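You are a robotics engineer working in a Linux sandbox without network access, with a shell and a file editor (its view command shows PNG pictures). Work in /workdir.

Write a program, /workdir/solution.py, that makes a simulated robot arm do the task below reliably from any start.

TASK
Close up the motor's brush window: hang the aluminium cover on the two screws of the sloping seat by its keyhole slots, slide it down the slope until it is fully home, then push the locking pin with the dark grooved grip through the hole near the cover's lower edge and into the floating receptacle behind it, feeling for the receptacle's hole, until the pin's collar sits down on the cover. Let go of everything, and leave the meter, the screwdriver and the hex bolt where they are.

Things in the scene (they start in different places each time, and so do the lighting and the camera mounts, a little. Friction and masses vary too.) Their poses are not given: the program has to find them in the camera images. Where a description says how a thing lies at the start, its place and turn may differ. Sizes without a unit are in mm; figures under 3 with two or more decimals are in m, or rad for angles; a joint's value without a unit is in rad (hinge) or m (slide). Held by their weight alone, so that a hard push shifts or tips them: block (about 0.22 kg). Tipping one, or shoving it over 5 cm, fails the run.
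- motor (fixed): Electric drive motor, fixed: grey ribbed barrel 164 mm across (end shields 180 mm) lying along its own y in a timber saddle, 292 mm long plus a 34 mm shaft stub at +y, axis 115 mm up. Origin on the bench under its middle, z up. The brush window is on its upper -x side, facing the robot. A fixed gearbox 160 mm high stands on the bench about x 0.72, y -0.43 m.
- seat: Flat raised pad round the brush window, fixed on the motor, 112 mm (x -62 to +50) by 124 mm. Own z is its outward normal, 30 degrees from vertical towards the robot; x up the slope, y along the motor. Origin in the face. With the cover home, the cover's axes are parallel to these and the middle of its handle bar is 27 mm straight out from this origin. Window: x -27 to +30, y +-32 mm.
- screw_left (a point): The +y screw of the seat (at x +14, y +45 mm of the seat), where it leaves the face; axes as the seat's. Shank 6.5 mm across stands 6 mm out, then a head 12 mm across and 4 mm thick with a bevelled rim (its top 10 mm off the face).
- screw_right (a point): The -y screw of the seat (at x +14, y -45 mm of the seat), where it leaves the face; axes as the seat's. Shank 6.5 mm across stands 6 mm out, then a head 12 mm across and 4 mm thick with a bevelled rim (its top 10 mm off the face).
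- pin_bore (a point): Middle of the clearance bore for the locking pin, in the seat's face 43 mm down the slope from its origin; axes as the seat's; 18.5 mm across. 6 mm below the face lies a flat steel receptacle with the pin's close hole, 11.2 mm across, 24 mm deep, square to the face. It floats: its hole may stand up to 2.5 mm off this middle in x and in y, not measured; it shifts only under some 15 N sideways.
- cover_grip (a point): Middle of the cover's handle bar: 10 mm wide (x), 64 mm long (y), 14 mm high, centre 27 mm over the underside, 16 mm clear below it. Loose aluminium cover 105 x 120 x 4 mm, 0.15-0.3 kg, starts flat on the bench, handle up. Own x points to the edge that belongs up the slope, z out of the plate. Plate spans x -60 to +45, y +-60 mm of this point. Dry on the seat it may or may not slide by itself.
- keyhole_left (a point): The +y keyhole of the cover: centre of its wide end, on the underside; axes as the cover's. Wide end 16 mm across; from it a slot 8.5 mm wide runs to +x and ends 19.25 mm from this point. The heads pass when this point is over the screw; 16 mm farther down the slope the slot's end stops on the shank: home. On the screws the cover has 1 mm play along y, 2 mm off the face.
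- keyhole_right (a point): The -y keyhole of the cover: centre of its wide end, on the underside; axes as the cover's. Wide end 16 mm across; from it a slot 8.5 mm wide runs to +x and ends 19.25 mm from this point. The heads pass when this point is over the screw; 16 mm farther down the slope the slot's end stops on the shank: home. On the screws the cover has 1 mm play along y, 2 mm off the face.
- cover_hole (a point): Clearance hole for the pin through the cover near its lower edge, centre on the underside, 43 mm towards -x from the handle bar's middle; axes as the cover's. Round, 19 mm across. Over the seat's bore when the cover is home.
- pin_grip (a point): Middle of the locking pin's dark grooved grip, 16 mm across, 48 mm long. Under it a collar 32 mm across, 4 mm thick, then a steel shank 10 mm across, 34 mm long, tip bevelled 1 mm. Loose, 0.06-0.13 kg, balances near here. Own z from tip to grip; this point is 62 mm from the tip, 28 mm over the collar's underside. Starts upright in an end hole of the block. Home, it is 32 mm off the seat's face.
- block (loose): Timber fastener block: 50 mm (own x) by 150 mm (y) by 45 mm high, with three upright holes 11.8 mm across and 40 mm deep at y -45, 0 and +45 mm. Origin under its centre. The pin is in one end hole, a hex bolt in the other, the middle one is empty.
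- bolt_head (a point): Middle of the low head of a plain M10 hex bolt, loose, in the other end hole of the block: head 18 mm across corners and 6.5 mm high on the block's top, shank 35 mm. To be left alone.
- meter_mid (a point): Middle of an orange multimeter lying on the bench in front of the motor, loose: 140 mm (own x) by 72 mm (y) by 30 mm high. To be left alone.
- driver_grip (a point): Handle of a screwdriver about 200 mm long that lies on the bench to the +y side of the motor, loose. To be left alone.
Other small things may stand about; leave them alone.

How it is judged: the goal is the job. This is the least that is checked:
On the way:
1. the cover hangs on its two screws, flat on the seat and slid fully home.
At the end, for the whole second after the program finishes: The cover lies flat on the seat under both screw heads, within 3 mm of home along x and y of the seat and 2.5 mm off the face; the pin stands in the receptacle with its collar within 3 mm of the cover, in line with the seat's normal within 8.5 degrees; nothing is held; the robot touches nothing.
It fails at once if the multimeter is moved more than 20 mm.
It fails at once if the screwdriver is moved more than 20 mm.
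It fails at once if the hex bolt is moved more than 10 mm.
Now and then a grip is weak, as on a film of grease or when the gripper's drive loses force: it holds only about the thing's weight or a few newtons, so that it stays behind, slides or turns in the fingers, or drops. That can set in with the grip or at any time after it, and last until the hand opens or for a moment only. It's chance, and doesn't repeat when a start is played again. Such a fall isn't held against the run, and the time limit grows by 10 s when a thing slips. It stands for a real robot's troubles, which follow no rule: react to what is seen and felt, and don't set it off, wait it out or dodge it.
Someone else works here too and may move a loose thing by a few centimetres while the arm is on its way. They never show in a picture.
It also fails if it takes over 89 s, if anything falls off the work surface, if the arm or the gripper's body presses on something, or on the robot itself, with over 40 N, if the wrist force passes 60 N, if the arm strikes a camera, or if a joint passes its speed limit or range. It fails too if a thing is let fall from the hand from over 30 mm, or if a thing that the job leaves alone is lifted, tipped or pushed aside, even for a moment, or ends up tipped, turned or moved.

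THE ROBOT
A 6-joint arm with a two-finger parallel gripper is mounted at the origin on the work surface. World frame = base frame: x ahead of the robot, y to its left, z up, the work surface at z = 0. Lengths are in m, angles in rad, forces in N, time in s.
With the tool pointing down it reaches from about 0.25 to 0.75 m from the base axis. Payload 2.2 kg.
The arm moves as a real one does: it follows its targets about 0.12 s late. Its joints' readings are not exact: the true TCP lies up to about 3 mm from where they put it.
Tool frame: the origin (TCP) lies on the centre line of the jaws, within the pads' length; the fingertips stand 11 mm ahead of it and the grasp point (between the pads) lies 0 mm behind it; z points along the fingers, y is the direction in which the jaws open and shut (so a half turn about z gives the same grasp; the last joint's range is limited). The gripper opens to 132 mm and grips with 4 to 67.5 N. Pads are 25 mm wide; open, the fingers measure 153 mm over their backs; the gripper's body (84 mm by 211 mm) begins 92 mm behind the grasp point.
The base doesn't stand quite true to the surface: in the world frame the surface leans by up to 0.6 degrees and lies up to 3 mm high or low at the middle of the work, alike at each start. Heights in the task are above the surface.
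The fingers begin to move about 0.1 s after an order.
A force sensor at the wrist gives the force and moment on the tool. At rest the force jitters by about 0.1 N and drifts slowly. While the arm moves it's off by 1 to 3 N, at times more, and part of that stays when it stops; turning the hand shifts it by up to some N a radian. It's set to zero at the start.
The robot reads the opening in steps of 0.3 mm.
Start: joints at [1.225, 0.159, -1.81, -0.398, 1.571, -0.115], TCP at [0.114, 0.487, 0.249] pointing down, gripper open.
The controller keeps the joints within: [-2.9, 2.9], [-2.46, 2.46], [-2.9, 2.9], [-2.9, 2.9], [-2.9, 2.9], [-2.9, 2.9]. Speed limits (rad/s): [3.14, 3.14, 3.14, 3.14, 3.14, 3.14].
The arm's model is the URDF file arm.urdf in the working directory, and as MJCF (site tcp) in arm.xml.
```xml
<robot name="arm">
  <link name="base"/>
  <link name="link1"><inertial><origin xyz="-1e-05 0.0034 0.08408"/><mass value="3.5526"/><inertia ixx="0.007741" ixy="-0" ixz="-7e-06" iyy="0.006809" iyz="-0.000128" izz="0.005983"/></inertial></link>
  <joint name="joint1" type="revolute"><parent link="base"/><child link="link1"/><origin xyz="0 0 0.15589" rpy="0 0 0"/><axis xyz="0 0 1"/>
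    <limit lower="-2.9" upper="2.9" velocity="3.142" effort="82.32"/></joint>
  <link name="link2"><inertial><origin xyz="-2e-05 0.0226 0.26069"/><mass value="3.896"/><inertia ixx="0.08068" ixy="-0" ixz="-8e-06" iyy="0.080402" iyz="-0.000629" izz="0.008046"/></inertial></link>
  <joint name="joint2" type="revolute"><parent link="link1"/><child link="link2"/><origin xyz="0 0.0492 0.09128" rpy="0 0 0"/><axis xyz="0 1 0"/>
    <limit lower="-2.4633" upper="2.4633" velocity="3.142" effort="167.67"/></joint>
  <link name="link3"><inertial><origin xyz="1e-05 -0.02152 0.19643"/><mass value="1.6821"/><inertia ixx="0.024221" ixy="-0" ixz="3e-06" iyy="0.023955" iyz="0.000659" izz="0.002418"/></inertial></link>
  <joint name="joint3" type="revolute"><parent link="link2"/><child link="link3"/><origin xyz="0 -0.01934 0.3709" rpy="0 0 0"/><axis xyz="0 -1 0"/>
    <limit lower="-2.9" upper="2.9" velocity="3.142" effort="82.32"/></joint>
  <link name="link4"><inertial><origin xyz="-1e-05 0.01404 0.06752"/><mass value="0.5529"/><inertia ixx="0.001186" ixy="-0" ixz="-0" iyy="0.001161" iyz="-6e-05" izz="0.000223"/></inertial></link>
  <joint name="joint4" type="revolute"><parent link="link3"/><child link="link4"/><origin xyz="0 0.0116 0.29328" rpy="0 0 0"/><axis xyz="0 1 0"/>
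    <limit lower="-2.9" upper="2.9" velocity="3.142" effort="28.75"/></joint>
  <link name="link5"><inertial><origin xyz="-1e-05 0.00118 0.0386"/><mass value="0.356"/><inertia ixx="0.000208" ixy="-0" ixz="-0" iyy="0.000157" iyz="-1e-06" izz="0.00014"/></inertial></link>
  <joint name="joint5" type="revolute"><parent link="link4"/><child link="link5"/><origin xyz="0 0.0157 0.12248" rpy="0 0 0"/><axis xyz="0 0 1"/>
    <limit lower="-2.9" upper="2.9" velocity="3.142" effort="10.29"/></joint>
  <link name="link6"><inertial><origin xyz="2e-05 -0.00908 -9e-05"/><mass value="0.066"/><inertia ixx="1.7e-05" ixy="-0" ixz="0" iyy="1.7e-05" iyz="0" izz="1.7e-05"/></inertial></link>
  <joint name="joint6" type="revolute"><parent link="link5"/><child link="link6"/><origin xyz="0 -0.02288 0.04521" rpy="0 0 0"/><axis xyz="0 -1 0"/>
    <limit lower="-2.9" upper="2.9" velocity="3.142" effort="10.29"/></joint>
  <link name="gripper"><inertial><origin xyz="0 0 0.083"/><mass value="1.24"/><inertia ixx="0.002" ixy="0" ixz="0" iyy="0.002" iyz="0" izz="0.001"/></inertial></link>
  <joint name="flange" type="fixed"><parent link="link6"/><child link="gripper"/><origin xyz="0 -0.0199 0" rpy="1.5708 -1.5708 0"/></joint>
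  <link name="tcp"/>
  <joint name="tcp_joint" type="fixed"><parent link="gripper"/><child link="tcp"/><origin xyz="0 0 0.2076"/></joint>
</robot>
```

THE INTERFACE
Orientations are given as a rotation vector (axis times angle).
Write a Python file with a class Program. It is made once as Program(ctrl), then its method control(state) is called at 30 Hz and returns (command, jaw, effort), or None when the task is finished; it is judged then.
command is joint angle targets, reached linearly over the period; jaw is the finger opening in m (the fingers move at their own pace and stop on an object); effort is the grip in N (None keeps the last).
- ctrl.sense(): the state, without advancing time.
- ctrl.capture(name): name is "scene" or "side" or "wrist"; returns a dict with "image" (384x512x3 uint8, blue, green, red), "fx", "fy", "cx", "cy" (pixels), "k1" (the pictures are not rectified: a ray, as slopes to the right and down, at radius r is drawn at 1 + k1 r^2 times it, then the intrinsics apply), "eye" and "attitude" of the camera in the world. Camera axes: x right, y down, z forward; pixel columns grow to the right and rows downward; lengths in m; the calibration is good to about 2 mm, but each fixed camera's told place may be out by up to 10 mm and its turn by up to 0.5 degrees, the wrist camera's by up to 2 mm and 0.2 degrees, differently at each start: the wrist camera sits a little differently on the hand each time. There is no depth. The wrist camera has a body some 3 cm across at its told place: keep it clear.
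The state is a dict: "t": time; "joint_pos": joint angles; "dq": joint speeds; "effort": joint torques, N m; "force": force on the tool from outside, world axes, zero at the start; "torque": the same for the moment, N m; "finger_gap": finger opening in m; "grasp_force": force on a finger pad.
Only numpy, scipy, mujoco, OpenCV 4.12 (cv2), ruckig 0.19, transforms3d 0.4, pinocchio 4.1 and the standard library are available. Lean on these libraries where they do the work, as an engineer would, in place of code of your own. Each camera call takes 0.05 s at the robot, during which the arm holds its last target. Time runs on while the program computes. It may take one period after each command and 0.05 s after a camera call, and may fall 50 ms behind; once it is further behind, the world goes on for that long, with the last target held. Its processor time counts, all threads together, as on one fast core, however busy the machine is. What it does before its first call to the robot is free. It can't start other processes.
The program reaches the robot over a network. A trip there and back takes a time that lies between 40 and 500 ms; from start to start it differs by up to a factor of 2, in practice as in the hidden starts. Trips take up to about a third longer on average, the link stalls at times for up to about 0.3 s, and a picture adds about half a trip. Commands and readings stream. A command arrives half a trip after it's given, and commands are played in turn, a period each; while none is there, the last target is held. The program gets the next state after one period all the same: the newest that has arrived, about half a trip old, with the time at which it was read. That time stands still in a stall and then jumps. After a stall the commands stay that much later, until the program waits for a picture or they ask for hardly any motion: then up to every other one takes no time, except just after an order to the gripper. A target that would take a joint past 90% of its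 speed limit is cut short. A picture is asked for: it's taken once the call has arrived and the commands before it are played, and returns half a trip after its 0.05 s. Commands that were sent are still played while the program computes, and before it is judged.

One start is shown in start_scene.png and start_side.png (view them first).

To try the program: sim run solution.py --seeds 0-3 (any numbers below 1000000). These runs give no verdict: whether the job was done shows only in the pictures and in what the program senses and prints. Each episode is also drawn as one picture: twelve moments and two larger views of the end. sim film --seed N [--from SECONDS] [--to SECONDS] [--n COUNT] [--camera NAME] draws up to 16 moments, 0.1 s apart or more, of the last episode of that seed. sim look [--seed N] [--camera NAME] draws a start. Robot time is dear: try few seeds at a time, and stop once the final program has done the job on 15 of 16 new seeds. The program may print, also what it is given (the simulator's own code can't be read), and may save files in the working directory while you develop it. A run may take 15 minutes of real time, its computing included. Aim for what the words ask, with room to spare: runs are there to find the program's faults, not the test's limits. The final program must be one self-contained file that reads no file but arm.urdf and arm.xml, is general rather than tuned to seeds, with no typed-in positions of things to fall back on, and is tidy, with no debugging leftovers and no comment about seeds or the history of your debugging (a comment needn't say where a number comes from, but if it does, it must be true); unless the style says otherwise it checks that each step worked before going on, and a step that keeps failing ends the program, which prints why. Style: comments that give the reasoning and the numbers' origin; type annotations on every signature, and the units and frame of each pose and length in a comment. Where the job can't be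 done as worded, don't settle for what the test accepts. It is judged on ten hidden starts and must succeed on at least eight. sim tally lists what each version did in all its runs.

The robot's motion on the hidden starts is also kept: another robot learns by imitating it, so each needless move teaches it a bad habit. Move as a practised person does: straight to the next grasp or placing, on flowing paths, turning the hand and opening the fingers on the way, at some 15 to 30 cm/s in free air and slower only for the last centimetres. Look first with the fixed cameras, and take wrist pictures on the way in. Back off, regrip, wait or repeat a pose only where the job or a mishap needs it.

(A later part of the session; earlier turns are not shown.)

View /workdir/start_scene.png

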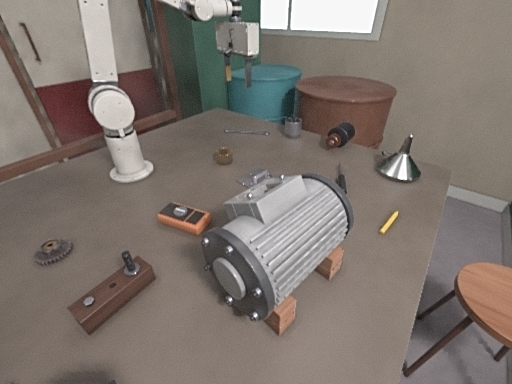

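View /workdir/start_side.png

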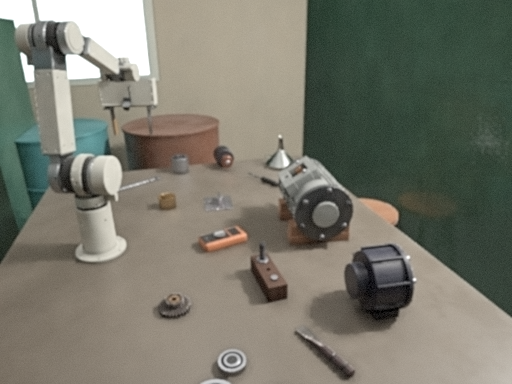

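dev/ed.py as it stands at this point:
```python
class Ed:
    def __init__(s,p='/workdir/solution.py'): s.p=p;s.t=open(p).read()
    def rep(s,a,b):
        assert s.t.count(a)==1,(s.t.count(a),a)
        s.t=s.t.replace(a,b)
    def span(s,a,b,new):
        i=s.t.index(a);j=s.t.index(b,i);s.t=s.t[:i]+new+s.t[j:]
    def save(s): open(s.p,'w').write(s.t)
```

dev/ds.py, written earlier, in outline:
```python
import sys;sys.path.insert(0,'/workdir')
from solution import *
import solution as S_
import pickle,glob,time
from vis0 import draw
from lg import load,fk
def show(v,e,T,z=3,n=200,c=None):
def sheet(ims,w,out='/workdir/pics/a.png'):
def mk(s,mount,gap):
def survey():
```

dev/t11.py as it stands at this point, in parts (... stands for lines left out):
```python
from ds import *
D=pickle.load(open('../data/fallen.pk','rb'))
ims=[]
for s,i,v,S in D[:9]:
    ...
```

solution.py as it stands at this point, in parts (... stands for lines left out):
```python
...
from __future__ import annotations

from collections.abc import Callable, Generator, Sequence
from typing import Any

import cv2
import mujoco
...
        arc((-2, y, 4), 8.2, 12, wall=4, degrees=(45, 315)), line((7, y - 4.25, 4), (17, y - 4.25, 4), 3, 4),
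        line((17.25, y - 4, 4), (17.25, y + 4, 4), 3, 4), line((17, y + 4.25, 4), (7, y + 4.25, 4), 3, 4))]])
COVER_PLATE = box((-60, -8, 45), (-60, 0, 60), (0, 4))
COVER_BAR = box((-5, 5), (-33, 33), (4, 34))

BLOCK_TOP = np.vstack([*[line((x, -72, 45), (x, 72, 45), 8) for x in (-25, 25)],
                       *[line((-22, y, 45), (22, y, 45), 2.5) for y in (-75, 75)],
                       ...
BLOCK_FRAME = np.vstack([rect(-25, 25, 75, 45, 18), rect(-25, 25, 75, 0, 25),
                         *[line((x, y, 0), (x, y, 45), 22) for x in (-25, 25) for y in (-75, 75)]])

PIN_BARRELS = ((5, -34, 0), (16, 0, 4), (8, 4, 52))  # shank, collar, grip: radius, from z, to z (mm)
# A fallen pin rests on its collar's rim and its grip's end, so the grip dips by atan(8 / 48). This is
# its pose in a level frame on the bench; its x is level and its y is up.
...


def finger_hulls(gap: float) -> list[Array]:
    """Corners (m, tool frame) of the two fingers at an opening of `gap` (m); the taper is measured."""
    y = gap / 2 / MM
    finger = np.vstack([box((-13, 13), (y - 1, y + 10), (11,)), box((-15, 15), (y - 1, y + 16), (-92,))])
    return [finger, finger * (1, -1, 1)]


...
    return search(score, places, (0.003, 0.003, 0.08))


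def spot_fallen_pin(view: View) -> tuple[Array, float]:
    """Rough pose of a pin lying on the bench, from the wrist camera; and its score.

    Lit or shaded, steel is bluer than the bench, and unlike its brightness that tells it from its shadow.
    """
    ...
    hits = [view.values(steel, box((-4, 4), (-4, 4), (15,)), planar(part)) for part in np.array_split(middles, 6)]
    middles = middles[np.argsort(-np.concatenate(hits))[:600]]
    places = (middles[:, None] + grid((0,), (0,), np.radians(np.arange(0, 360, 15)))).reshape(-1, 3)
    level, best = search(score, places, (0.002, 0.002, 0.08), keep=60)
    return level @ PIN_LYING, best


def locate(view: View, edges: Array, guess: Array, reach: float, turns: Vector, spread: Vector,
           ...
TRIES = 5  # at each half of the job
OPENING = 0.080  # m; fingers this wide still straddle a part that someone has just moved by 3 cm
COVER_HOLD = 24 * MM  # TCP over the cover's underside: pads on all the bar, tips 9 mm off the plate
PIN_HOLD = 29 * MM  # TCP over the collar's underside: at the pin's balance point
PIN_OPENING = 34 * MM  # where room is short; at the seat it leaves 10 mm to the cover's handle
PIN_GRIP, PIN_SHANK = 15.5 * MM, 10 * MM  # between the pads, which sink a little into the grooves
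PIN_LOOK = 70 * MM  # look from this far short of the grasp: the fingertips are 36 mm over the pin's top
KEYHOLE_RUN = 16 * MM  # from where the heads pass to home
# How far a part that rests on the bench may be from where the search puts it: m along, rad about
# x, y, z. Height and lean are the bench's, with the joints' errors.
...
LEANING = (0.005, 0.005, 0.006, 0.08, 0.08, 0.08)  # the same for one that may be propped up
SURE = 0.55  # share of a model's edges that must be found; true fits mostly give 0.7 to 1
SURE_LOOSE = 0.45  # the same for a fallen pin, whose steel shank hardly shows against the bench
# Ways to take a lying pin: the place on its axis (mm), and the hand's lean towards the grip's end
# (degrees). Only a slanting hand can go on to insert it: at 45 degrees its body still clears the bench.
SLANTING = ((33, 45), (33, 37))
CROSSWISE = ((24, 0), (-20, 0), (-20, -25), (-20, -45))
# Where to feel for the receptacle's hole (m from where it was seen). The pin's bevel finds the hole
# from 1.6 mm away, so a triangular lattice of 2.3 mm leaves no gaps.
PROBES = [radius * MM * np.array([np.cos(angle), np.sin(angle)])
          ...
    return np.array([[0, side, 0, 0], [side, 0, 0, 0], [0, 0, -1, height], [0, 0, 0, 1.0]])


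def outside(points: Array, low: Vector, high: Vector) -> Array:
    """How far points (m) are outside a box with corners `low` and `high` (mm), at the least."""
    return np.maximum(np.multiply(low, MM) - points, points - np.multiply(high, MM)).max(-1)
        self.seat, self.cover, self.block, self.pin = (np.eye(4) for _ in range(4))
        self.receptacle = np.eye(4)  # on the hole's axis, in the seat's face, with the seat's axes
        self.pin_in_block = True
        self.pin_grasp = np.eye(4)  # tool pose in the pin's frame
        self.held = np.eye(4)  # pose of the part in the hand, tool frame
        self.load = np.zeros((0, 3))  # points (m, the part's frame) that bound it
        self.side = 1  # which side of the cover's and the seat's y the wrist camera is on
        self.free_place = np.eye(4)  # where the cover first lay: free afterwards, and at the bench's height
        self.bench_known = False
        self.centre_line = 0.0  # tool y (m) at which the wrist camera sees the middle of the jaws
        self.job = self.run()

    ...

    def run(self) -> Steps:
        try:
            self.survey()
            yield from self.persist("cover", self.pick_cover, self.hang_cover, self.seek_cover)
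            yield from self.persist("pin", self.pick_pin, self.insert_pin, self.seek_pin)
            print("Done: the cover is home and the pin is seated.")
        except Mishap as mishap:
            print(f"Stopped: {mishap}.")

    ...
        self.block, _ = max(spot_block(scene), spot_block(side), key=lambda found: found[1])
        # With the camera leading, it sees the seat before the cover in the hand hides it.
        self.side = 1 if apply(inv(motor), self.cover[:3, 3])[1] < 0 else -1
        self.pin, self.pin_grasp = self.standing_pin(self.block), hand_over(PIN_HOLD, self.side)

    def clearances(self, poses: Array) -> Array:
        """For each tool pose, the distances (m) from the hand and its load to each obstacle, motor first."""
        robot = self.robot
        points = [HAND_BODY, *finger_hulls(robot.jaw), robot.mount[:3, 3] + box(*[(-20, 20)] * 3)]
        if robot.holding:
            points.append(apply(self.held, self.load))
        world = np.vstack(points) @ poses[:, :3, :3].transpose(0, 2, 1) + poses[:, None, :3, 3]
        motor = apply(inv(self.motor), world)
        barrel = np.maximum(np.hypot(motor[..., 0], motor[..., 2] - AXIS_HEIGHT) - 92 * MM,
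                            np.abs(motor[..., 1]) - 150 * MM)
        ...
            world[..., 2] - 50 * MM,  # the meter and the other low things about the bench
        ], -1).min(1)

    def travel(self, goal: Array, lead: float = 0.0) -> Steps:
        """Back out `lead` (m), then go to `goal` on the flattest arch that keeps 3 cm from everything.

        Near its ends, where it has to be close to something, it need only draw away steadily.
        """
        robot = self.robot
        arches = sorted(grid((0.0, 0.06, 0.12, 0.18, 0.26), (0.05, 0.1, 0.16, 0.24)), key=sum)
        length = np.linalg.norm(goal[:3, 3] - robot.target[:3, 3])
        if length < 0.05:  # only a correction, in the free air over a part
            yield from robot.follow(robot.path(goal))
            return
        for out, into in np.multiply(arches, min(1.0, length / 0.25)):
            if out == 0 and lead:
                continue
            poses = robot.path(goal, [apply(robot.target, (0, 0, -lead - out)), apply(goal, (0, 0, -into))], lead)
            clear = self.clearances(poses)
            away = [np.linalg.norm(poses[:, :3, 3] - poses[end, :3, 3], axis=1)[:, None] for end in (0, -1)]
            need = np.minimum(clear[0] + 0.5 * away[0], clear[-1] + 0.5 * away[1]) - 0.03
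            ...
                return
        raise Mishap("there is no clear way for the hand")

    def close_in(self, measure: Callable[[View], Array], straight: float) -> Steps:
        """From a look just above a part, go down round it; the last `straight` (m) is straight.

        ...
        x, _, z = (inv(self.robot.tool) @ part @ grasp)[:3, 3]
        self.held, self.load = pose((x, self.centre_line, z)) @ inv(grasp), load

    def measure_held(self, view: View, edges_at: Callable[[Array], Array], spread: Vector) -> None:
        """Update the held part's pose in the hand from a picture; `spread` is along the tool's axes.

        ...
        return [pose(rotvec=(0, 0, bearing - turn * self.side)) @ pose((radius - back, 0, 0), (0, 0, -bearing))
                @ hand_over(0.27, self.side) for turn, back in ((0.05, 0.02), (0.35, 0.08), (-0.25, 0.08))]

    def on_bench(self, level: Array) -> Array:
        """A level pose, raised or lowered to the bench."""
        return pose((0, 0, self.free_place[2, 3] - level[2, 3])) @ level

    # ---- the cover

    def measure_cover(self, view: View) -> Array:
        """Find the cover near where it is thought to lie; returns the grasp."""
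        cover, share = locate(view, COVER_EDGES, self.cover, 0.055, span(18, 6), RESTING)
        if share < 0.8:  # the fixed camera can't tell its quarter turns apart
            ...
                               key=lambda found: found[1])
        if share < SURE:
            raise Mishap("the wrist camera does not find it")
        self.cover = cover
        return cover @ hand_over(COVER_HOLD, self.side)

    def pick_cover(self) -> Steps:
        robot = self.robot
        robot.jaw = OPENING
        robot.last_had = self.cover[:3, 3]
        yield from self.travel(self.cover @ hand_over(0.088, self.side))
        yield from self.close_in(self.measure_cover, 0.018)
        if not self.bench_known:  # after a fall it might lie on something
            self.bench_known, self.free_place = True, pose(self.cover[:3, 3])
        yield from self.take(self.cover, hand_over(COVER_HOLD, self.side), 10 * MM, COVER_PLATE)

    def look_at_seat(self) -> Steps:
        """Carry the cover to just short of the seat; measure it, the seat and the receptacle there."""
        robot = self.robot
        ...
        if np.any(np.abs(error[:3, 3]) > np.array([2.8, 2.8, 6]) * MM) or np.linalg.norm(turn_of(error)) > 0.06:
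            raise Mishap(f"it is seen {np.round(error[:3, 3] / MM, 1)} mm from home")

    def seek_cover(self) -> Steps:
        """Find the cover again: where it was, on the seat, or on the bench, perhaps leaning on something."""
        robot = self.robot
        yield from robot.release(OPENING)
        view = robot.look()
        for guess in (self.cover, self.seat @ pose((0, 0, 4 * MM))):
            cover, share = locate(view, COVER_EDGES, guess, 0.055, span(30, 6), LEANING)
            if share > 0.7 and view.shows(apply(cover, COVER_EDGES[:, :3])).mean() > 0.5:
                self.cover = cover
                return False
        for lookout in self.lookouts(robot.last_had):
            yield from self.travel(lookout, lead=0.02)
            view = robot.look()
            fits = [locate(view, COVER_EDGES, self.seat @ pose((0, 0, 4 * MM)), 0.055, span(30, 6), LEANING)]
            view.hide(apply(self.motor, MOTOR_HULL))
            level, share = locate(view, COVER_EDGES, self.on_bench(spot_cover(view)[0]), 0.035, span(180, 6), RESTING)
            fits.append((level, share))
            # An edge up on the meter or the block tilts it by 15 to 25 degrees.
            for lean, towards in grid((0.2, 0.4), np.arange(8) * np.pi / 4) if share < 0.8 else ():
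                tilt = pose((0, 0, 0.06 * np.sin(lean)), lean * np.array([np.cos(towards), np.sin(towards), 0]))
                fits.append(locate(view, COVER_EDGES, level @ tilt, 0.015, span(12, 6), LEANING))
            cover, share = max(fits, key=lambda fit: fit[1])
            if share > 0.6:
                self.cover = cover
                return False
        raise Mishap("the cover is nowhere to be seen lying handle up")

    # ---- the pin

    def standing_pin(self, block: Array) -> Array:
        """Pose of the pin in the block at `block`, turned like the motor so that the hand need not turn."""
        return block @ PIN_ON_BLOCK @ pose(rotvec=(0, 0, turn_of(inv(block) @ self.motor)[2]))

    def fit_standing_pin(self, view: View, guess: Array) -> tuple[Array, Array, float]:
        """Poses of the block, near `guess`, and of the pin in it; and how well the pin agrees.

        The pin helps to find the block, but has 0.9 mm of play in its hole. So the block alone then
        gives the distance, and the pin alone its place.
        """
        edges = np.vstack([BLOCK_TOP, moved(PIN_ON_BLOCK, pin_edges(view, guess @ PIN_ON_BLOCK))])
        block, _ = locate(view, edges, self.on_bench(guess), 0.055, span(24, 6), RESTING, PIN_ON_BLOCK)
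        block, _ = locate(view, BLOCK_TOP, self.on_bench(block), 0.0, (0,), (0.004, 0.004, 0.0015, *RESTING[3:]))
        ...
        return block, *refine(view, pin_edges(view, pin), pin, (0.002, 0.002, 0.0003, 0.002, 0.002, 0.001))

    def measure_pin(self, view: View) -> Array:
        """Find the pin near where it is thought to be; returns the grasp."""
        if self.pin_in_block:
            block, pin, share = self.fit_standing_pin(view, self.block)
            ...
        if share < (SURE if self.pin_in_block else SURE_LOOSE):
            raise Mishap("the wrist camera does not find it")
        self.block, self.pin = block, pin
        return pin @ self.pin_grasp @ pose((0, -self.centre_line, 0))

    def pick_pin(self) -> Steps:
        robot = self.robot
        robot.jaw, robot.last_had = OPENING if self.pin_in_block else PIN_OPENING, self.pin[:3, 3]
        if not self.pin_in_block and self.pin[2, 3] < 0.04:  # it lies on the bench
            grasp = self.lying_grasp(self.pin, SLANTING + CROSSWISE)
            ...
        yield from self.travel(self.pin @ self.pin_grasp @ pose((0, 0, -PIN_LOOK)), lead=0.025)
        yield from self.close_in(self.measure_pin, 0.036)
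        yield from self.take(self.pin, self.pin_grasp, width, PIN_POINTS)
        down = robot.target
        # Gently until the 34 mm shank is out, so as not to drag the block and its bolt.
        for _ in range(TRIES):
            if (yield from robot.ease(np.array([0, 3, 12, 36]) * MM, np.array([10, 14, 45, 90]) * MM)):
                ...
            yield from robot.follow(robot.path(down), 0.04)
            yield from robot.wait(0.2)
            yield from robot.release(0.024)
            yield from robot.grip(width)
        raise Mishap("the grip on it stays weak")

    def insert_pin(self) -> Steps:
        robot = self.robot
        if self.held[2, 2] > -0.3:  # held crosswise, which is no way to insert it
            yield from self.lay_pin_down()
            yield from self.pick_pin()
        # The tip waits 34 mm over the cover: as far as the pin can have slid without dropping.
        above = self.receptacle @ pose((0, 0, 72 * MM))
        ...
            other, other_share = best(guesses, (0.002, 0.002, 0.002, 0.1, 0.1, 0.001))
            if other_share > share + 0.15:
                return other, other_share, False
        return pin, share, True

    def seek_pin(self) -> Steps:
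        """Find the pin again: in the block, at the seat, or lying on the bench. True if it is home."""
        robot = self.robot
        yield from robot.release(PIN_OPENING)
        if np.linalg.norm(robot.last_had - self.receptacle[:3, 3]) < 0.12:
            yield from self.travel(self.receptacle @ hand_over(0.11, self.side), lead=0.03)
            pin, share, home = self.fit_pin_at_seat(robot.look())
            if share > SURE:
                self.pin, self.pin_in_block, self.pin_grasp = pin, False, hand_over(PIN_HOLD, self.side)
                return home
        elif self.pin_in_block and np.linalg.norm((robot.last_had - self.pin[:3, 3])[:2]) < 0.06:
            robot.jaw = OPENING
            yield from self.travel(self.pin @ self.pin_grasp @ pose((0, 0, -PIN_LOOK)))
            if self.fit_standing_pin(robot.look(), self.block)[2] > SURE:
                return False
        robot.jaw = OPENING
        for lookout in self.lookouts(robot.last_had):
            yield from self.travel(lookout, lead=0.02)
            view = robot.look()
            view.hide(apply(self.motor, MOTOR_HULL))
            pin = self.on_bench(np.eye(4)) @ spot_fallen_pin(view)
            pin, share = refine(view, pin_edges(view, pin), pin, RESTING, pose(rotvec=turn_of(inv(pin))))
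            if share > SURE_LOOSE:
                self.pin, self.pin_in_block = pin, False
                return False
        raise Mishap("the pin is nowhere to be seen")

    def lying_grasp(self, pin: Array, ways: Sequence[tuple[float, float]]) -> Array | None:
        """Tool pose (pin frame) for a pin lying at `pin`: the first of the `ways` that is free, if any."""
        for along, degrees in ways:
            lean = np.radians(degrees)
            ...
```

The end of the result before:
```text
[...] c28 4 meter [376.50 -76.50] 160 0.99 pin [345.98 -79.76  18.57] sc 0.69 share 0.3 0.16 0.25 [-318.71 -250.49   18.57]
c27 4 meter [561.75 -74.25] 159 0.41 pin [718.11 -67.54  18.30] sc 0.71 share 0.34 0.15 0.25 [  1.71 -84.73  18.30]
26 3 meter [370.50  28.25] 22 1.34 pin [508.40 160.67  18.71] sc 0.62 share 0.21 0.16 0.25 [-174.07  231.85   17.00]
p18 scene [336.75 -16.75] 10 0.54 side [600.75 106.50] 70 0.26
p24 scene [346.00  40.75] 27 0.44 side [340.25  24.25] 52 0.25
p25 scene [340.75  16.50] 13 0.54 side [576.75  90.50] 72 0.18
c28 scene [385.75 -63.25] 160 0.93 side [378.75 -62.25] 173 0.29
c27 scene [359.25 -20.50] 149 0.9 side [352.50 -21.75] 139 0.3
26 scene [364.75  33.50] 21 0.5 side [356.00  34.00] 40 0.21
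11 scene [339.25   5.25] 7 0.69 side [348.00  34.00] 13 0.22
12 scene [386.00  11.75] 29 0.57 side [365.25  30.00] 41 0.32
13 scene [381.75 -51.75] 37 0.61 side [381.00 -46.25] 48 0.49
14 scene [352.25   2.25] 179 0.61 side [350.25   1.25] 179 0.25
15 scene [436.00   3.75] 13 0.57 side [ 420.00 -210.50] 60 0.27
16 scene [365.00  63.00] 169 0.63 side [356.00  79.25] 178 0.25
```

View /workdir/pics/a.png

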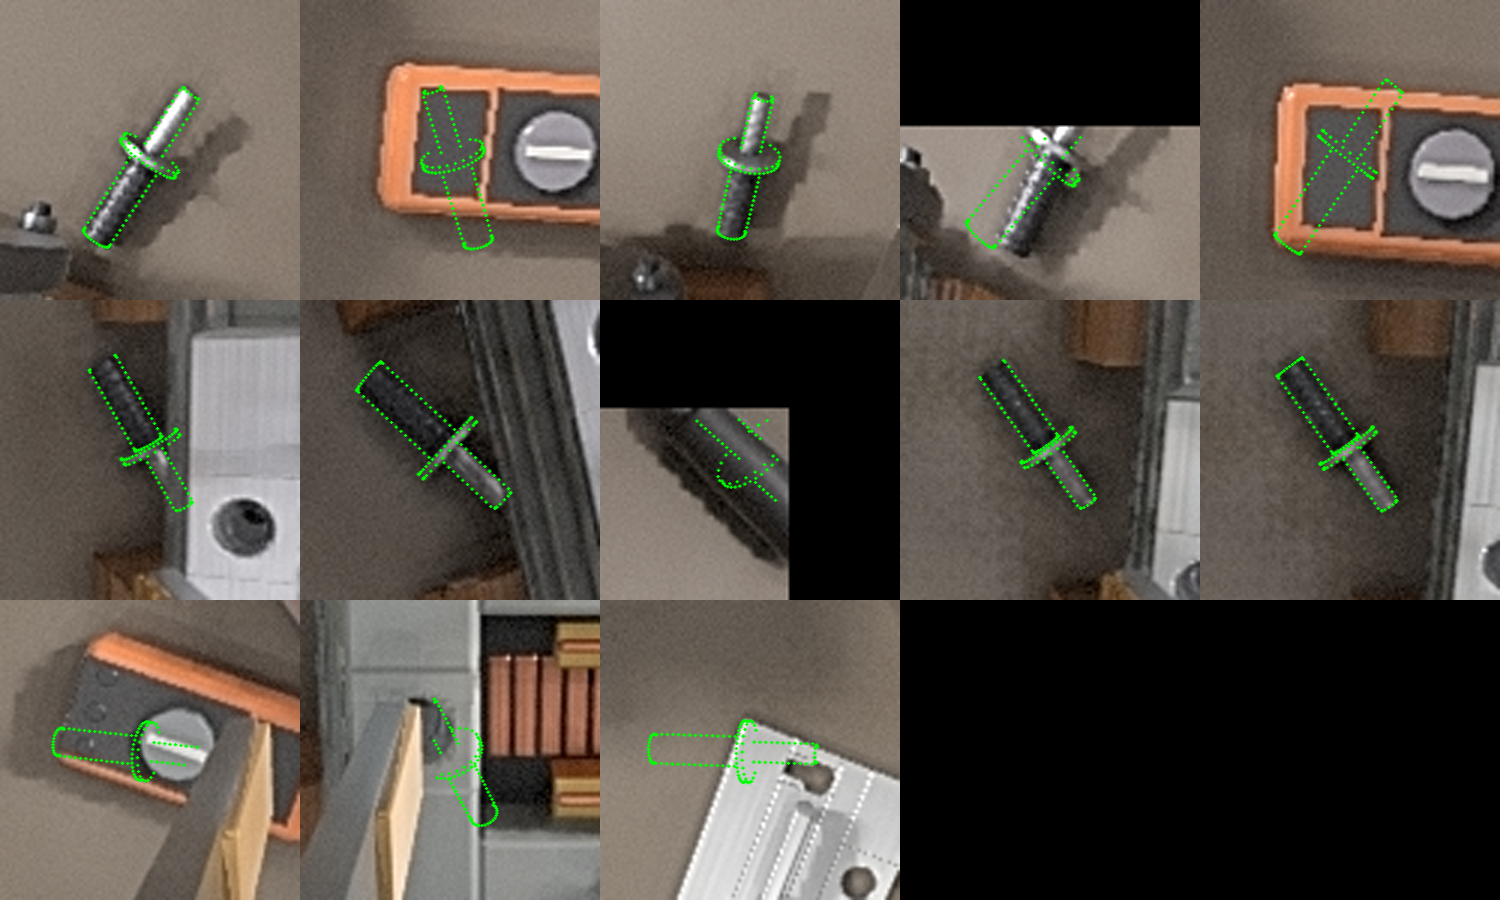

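```bash
cd /workdir/dev && cp ../solution.py sol_before_grasp.py && cat > e3.py <<'E'
from ed import Ed
e=Ed()
e.rep("from typing import Any\n","from typing import Any, NamedTuple\n")
e.rep("COVER_BAR = box((-5, 5), (-33, 33), (4, 34))\n","")
e.rep("""PIN_BARRELS = (""","""METER = box((-70, 70), (-36, 36), (0, 36))  # with its dial

PIN_BARRELS = (""")
e.rep('''    """Corners (m, tool frame) of the two fingers at an opening of `gap` (m); the taper is measured."""
    y = gap / 2 / MM
    finger = np.vstack([box((-13, 13), (y - 1, y + 10), (11,)), box((-15, 15), (y - 1, y + 16), (-92,))])
''','''    """Points (m, tool frame) round the two fingers at an opening of `gap` (m); the taper is measured."""
    y = gap / 2 / MM
    tip, root = box((-13, 13), (y - 1, y + 10), (11,)), box((-15, 15), (y - 1, y + 16), (-92,))
    finger = np.linspace(tip, root, 4).reshape(-1, 3)
''')
e.rep('''def spot_fallen_pin(view: View) -> tuple[Array, float]:
    """Rough pose of a pin lying on the bench, from the wrist camera; and its score.
''','''def spot_fallen_pin(view: View) -> Array:
    """Rough pose of a pin lying on the bench, from the wrist camera.
''')
e.rep('''    level, best = search(score, places, (0.002, 0.002, 0.08), keep=60)
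    return level @ PIN_LYING, best
''','''    return search(score, places, (0.002, 0.002, 0.08), keep=60)[0] @ PIN_LYING
''')
e.span("# Ways to take a lying pin","# Where to feel","")
e.rep('''def outside(points''','''class Grasp(NamedTuple):
    """A way to take a part. The poses are the tool's, in the part's frame."""

    tool: Array  # as the fingers close
    squared: Array  # once the pads have squared the part up
    width: float  # m between the pads
    opening: float  # m, on the way in
    final: bool  # whether the part can be fitted from it; if not, it only serves to get the part into the open


def plain_grasp(height: float, side: int, width: float, opening: float) -> Grasp:
    """Straight from above; see `hand_over`. Lengths in m."""
    return Grasp(hand_over(height, side), hand_over(height, side), width, opening, True)


def end_grasp(lean: float, side: int) -> Grasp:
    """The cover by the ends of its bar, which lets the hand `lean` (degrees) away from the motor."""
    hand = pose(rotvec=(0, 0, np.pi / 2)) @ hand_over(0, side)
    tool = pose((0, 0, COVER_HOLD + 2 * MM), (0, np.radians(lean), 0)) @ hand
    return Grasp(tool, tool, 64 * MM, 90 * MM, False)


def lying_grasp(along: float, lean: float, skew: float) -> Grasp:
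    """A lying pin, `along` its axis (mm), by a hand that `lean`s towards the grip's end (degrees).

    The jaws may come in `skew` (degrees about the vertical), and turn the pin as they close. Only a
    hand that leans by over 35 degrees can go on to insert it; at 45 its body still clears the bench.
    """
    angle = np.radians(lean)
    # The TCP goes over the axis by as much as keeps the fingertips' corners 3 mm off the bench.
    corner = (11 * np.cos(angle) + 12.5 * abs(np.sin(angle)) + 3) * MM
    raised = max(0.0, corner - apply(PIN_LYING, (0, 0, along * MM))[2])
    level = pose((0, raised, along * MM), -turn_of(PIN_LYING))
    hand = pose(rotvec=(angle, 0, 0)) @ hand_over(0, 1 if lean >= 0 else -1)  # camera uppermost
    opening = PIN_OPENING + abs(skew) * MM  # the more skew, the farther the collar stands aside
    return Grasp(level @ pose(rotvec=(0, 0, np.radians(skew))) @ hand, level @ hand,
                 PIN_GRIP if along > 0 else PIN_SHANK, opening, lean > 35)


# Grasps for a fallen part, the better ones first.
END_GRASPS = [end_grasp(lean, side) for lean in (0, 25, -25, 40, -40) for side in (1, -1)]
LYING_GRASPS = [lying_grasp(along, lean, skew) for skews in ((0,), (22, -22), (45, -45)) for skew in skews
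                for along, lean in ((35, 45), (35, 37), (35, 22), (26, 0), (-20, -22), (-20, -45))]


def outside(points''')
e.rep('''        self.pin_grasp = np.eye(4)  # tool pose in the pin's frame
''','''        self.meter: Array | None = None  # looked for only when something has fallen
        self.grasp = plain_grasp(COVER_HOLD, 1, COVER_BAR, OPENING)  # for the part in question
''')
e.rep('''PIN_HOLD = 29''','''COVER_BAR = 10 * MM  # between the pads
PIN_HOLD = 29''')
e.rep('''PIN_LOOK = 70 * MM  # look from this far short of the grasp: the fingertips are 36 mm over the pin's top
''','''LOOK = 67 * MM  # look from this far short of a grasp: the fingertips are still over 3 cm above the part
''')
e.rep('''            self.survey()
            yield from self.persist("cover", self.pick_cover, self.hang_cover, self.seek_cover)
''','''            self.survey()
            self.grasp = plain_grasp(COVER_HOLD, self.side, COVER_BAR, OPENING)
            yield from self.persist("cover", self.pick_cover, self.hang_cover, self.seek_cover)
            self.grasp = plain_grasp(PIN_HOLD, self.side, PIN_GRIP, OPENING)
''')
e.rep("self.pin, self.pin_grasp = self.standing_pin(self.block), hand_over(PIN_HOLD, self.side)","self.pin = self.standing_pin(self.block)")
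e.span("    def clearances(self","    def travel(self",'''    def clearances(self, poses: Array, opening: float, load: bool = True) -> Array:
        """For each tool pose, the distances (m) from the hand and its `load` to each obstacle."""
        robot = self.robot
        points = [HAND_BODY, *finger_hulls(opening), robot.mount[:3, 3] + box(*[(-20, 20)] * 3)]
        if robot.holding and load:
            points.append(apply(self.held, self.load))
        world = np.vstack(points) @ poses[:, :3, :3].transpose(0, 2, 1) + poses[:, None, :3, 3]
        motor = apply(inv(self.motor), world)
        barrel = np.maximum(np.hypot(motor[..., 0], motor[..., 2] - AXIS_HEIGHT) - 92 * MM,
                            np.abs(motor[..., 1]) - 150 * MM)
        return np.stack([
            np.min([barrel, outside(motor, (-15, 0, 100), (15, 182, 130)),  # with the shaft and the saddle
                    outside(np.abs(motor), (0, 60, 0), SADDLE[-1] / MM)], axis=0),
            outside(apply(inv(self.seat), world), (-62, -62, -40), (50, 62, 36)),  # with the cover's handle
            outside(apply(inv(self.block), world), (-25, -75, 0), (25, 75, 100 if self.pin_in_block else 52)),
            outside(world, GEARBOX[0] / MM, GEARBOX[-1] / MM),
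            *([] if self.meter is None else [outside(apply(inv(self.meter), world), *METER[[0, -1]] / MM)]),
            world[..., 2] - 50 * MM,  # last: the low things about the bench, wherever they are
        ], -1).min(1)

    def has_room(self, part: Array, grasp: Grasp, margin: float = 4 * MM) -> bool:
        """Whether the hand can come in to a part on the bench at `part`, with `margin` (m) to spare."""
        way = np.array([part @ grasp.tool @ pose((0, 0, -back)) for back in (0, LOOK / 2, LOOK)])
        return (self.clearances(way, grasp.opening, load=False)[:, :-1].min() > margin
                and max(map(self.robot.strain, way[::2])) < np.inf)

    def choose_grasp(self, part: Array, grasps: Sequence[Grasp]) -> None:
        """Settle on the first of `grasps` that there is room for, on a part that has fallen to `part`."""
        for grasp in grasps:
            if self.has_room(part, grasp):
                self.grasp = grasp
                return
        raise Mishap("it has fallen where the hand cannot get at it")

''')
e.rep("clear = self.clearances(poses)","clear = self.clearances(poses, robot.jaw)")
e.span("    def close_in(self","    def measure_held(",'''    def take(self, guess: Array, measure: Callable[[View], Array], straight: float, load: Array) -> Steps:
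        """Go to the part thought to be at `guess` and grip it; the last `straight` (m) is straight.

        `measure` gives its pose from a picture, taken on the way in. A second one, taken while the
        arm settles, shows whether it was moved meanwhile. `load` is points (m, its frame) round it.
        """
        robot, grasp = self.robot, self.grasp
        robot.jaw, robot.last_had = grasp.opening, guess[:3, 3]
        # Coming from the seat, the fingers first have to clear the cover's handle.
        lead = 0.025 if self.clearances(robot.target[None], robot.jaw).min() < 0.02 else 0.0
        yield from self.travel(guess @ grasp.tool @ pose((0, 0, -LOOK)), lead)
        part = measure(robot.look())
        for _ in range(3):
            if part[2, 3] < LOW and not self.has_room(part, grasp, margin=0.0):
                raise Mishap("there is no room for the hand round it")
            goal = part @ grasp.tool @ pose((0, -self.centre_line, 0))
            offset = (inv(goal) @ robot.target)[:3, 3]
            via = apply(goal, (0, 0, -straight - np.linalg.norm(offset) / 4))
            yield from robot.follow(robot.path(goal, [via], max(0.0, straight + offset[2]), straight), 0.13)
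            part = measure(robot.look())
            error = inv(robot.target) @ part @ grasp.tool @ pose((0, -self.centre_line, 0))
            if np.all(np.abs(error[:3, 3]) < np.array([5, 3, 6]) * MM) and np.linalg.norm(turn_of(error)) < 0.1:
                break
        else:
            raise Mishap("it does not stay where it was seen")
        yield from robot.grip(grasp.width)
        # The pads square it up and centre it; along them it stays where it was seen.
        x, _, z = (inv(robot.tool) @ part @ grasp.tool)[:3, 3]
        self.held, self.load = pose((x, self.centre_line, z)) @ inv(grasp.squared), load

    def set_down(self, lying: Array, grasp: Grasp) -> Steps:
        """Put the held part down where the cover first lay, turned to suit `grasp`; returns its pose.

        `lying` is its pose in a level frame on the bench.
        """
        robot = self.robot
        places = [self.free_place @ pose(rotvec=(0, 0, turn)) @ lying for turn in np.arange(12) * np.pi / 6]
        places = [place for place in places if self.has_room(place, grasp)
                  and self.has_room(place, self.grasp._replace(tool=inv(self.held)))]
        if not places:
            raise Mishap("there is no room to set it down")
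        place = min(places, key=lambda place: robot.strain(place @ inv(self.held)) + robot.strain(place @ grasp.tool))
        yield from self.travel(pose((0, 0, 15 * MM)) @ place @ inv(self.held), lead=0.015)
        yield from robot.press(pose(place[:3, 3]), self.held, np.array([-4, 6, 12]) * MM,
                               np.array([10, 12, 20]) * MM, force=6.0, dwell=0.0)
        yield from robot.release(self.grasp.opening)
        yield from robot.follow(robot.path(robot.target @ pose((0, 0, -0.04))), end_speed=0.03)
        self.grasp = grasp
        return place

''')
e.rep('''    def on_bench(self''','''    def look_down(self, lookout: Array) -> Steps:
        """Go to a lookout and take a picture, which is returned; note the meter if it shows."""
        yield from self.travel(lookout, lead=0.02)
        view = self.robot.look()
        meter, score = spot_meter(view)
        if score > 0.7:  # seen whole it scores 1.3, other things 0.4
            self.meter = meter
        return view

    def on_bench(self''')
e.rep('''        """Find the cover near where it is thought to lie; returns the grasp."""''','''        """Find the cover near where it is thought to lie; returns its pose."""''')
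e.span('''        self.cover = cover
        return cover @ hand_over''','    def look_at_seat','''        self.cover = cover
        if self.free_place is None:
            self.free_place = pose(cover[:3, 3])
        return cover

    def pick_cover(self) -> Steps:
        yield from self.take(self.cover, self.measure_cover, 0.018, COVER_PLATE)

''')
e.rep('''        self.free_place = np.eye(4)  # where the cover first lay: free afterwards, and at the bench's height
        self.bench_known = False
''','''        self.free_place: Array | None = None  # where the cover first lay: free afterwards, at the bench's height
''')
e.rep('''        return pose((0, 0, self.free_place[2, 3] - level[2, 3])) @ level''','''        return pose((0, 0, (0.0 if self.free_place is None else self.free_place[2, 3]) - level[2, 3])) @ level''')
e.rep('''        robot = self.robot
        yield from self.look_at_seat()
''','''        robot = self.robot
        if not self.grasp.final:
            self.cover = yield from self.set_down(OWN, plain_grasp(COVER_HOLD, self.side, COVER_BAR, OPENING))
            yield from self.pick_cover()
        yield from self.look_at_seat()
''')
e.span("    def seek_cover(self","    # ---- the pin",'''    def seek_cover(self) -> Steps:
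        """Find the cover again: where it was, on the seat, or on the bench, perhaps leaning on something."""
        robot = self.robot
        yield from robot.release(max(OPENING, self.grasp.opening))
        view, on_seat = robot.look(), self.seat @ pose((0, 0, 4 * MM))
        cover = self.recognise_cover(view, self.cover)
        if cover is None:
            cover = self.recognise_cover(view, on_seat)
        for lookout in self.lookouts(robot.last_had):
            if cover is None:
                view = yield from self.look_down(lookout)
                cover = self.recognise_cover(view, on_seat)
            if cover is None:
                cover = self.fallen_cover(view)
        if cover is None:
            raise Mishap("the cover is nowhere to be seen lying handle up")
        self.cover, self.grasp = cover, plain_grasp(COVER_HOLD, self.side, COVER_BAR, OPENING)
        if cover[2, 3] < LOW:
            self.choose_grasp(cover, [self.grasp, plain_grasp(COVER_HOLD, -self.side, COVER_BAR, OPENING), *END_GRASPS])
        return False

    def recognise_cover(self, view: View, guess: Array) -> Array | None:
        """The cover's pose, if it is plainly seen near `guess`."""
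        cover, share = locate(view, COVER_EDGES, guess, 0.055, span(30, 6), LEANING)
        # Stricter than elsewhere: the bare seat is much like the cover, and agrees by up to 0.73.
        return cover if share > 0.8 and view.shows(apply(cover, COVER_EDGES[:, :3])).mean() > 0.5 else None

    def fallen_cover(self, view: View) -> Array | None:
        """The cover's pose, if it is seen anywhere on the bench."""
        view.hide(apply(self.motor, MOTOR_HULL))
        fits = [locate(view, COVER_EDGES, self.on_bench(spot_cover(view)[0]), 0.035, span(180, 6), RESTING)]
        level, share = fits[0]
        # An edge up on the meter or the block tilts it by 15 to 25 degrees.
        for lean, towards in grid((0.2, 0.4), np.arange(8) * np.pi / 4) if share < 0.8 else ():
            tilt = pose((0, 0, 0.06 * np.sin(lean)), lean * np.array([np.cos(towards), np.sin(towards), 0]))
            fits.append(locate(view, COVER_EDGES, level @ tilt, 0.015, span(12, 6), LEANING))
        cover, share = max(fits, key=lambda fit: fit[1])
        return cover if share > 0.6 else None

''')
e.rep('''"""Find the pin near where it is thought to be; returns the grasp."""''','''"""Find the pin near where it is thought to be; returns its pose."""''')
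e.rep("        return pin @ self.pin_grasp @ pose((0, -self.centre_line, 0))\n","        return pin\n")
e.span("        robot.jaw, robot.last_had = OPENING if self.pin_in_block","        down = robot.target\n","        yield from self.take(self.pin, self.measure_pin, 0.036, PIN_POINTS)\n")
e.rep("yield from robot.grip(width)","yield from robot.grip(self.grasp.width)")
e.rep('''        if self.held[2, 2] > -0.3:  # held crosswise, which is no way to insert it
            yield from self.lay_pin_down()
''','''        if not self.grasp.final:
            self.pin = yield from self.set_down(PIN_LYING, LYING_GRASPS[0])
''')
i=e.t.index("    def seek_pin(self")
e.t=e.t[:i]+'''    def seek_pin(self) -> Steps:
        """Find the pin again: in the block, at the seat, or lying on the bench. True if it is home."""
        robot = self.robot
        yield from robot.release(PIN_OPENING if robot.state["finger_gap"] < PIN_OPENING else robot.jaw)
        if np.linalg.norm(robot.last_had - self.receptacle[:3, 3]) < 0.12:
            yield from self.travel(self.receptacle @ hand_over(0.11, self.side), lead=0.03)
            pin, share, home = self.fit_pin_at_seat(robot.look())
            if share > SURE:
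                self.pin, self.pin_in_block = pin, False
                self.grasp = plain_grasp(PIN_HOLD, self.side, PIN_GRIP, PIN_OPENING)
                return home
        elif self.pin_in_block and np.linalg.norm((robot.last_had - self.pin[:3, 3])[:2]) < 0.06:
            robot.jaw = OPENING
            yield from self.travel(self.pin @ self.grasp.tool @ pose((0, 0, -LOOK)))
            if self.fit_standing_pin(robot.look(), self.block)[2] > SURE:
                return False
        for lookout in self.lookouts(robot.last_had):
            view = yield from self.look_down(lookout)
            view.hide(apply(self.motor, MOTOR_HULL))
            if self.meter is not None:  # its dial and display could pass for a pin
                view.hide(apply(self.meter, METER))
            pin = self.on_bench(OWN) @ spot_fallen_pin(view)
            pin, share = refine(view, pin_edges(view, pin), pin, RESTING, pose(rotvec=turn_of(inv(pin))))
            if share > SURE_LOOSE:
                self.pin, self.pin_in_block = pin, False
                self.choose_grasp(pin, LYING_GRASPS)
                return False
        raise Mishap("the pin is nowhere to be seen")
'''
e.rep('''KEYHOLE_RUN =''','''LOW = 35 * MM  # a part whose origin is lower than this lies on the bench
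KEYHOLE_RUN =''')
e.save()
E
python3 e3.py; cat > t13.py <<'E'
from ds import *
import pickle
class C:
    def __init__(s,ev): s.ev=ev
    def sense(s): return next(e[1] for e in s.ev if e[0]=='sense')
    def capture(s,n): return next(e[2] for e in s.ev if e[0]=='cap' and e[1]==n)
D=pickle.load(open('../data/fallen.pk','rb'))
ways=[(along,lean,skew) for skews in ((0,), (22, -22), (45, -45)) for skew in skews for along, lean in ((35, 45), (35, 37), (35, 22), (26, 0), (-20, -22), (-20, -45))]
for s,i,v,S in D:
    if (s,i) not in (('p18',6),('p24',7),('p25',6)): continue
    P=Program(C(load(s)));P.survey();P.seat=S;P.pin_in_block=False;P.meter=spot_meter(v)[0]
    p=pose((0,0,.002))@spot_fallen_pin(v)
    print(s)
    for w,g in zip(ways,LYING_GRASPS):
        way=np.array([p@g.tool@pose((0,0,-b)) for b in (0,LOOK/2,LOOK)])
        c=P.clearances(way,g.opening)[:,:-1].min(0)*1e3
        if c.min()>-8: print('  ',w,np.round(c),round(P.robot.strain(way[0]),1),round(P.robot.strain(way[2]),1))
# room for the ordinary first grasp
for s in ['p18','p24','p25','c28','c27','26',2,3,5,6,9,10,11,12,13,14,15,16,17,19]:
    P=Program(C(load(s)));P.survey();I,V,L=run(s);P.measure_cover(V[0]);g=plain_grasp(COVER_HOLD,P.side,.01,.08)
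    way=np.array([P.cover@g.tool@pose((0,0,-b)) for b in (0,LOOK/2,LOOK)])
    print(s,np.round(P.clearances(way,.08)[:,:-1].min(0)*1e3),P.has_room(P.cover,g), round(P.clearances(P.robot.target[None],.08).min(),3))
E
OPENBLAS_NUM_THREADS=1 python3 t13.py
```

```text
p18
   (-20, -22, 0) [ 40.00  95.00  39.00  29.00 116.00] 2.6 2.6
   (-20, -45, 0) [ 37.00 109.00  15.00  30.00 142.00] 2.9 2.9
   (-20, -22, 22) [ 31.00 109.00  39.00  15.00 147.00] 2.7 2.8
   (-20, -45, 22) [ 30.00 118.00   9.00   4.00 167.00] 3.1 3.2
   (-20, -22, -22) [37.00 77.00 51.00 41.00 98.00] 2.5 2.4
   (-20, -45, -22) [ 47.00  97.00  29.00  53.00 110.00] 2.9 2.9
   (-20, -22, 45) [  1.00  89.00  42.00  38.00 177.00] 3.0 3.0
   (-20, -22, -45) [24.00 48.00 56.00 59.00 87.00] 2.4 2.3
   (-20, -45, -45) [33.00 84.00 29.00 86.00 82.00] 3.0 3.1
p24
p25
   (35, 45, 22) [ -4.00  37.00  83.00 278.00  21.00] 2.7 2.7
   (35, 37, 22) [ -4.00  15.00  94.00 271.00  33.00] 2.5 2.4
   (35, 45, 45) [  7.00  39.00  95.00 249.00  29.00] inf 3.0
   (35, 37, 45) [  7.00  19.00 109.00 246.00  33.00] 2.7 2.7
p18 [129.00 145.00 466.00 567.00] True 0.188
p24 [ 76.00  92.00 277.00 130.00] True 0.188
p25 [ 28.00  78.00 402.00  81.00] True 0.163
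c28 [119.00 207.00 344.00  78.00] True 0.188
c27 [119.00 125.00 365.00 132.00] True 0.188
26 [100.00 182.00 442.00 509.00] True 0.188
2 [ 56.00  88.00 398.00  36.00] True 0.188
3 [ 62.00  76.00 282.00 114.00] True 0.188
5 [170.00 151.00 363.00 527.00] True 0.188
6 [ 88.00 126.00 290.00 499.00] True 0.188
9 [144.00 232.00 332.00 524.00] True 0.188
10 [ 46.00  51.00 334.00 120.00] True 0.188
11 [158.00 178.00 439.00 583.00] True 0.188
12 [106.00 123.00 362.00  90.00] True 0.188
13 [ 88.00 144.00 426.00  38.00] True 0.138
14 [121.00 241.00 457.00 551.00] True 0.188
15 [ 73.00  58.00 267.00 488.00] True 0.188
16 [ 29.00  62.00 360.00  79.00] True 0.171
17 [123.00 145.00 375.00 511.00] True 0.188
19 [ 94.00  92.00 351.00 517.00] True 0.188
```

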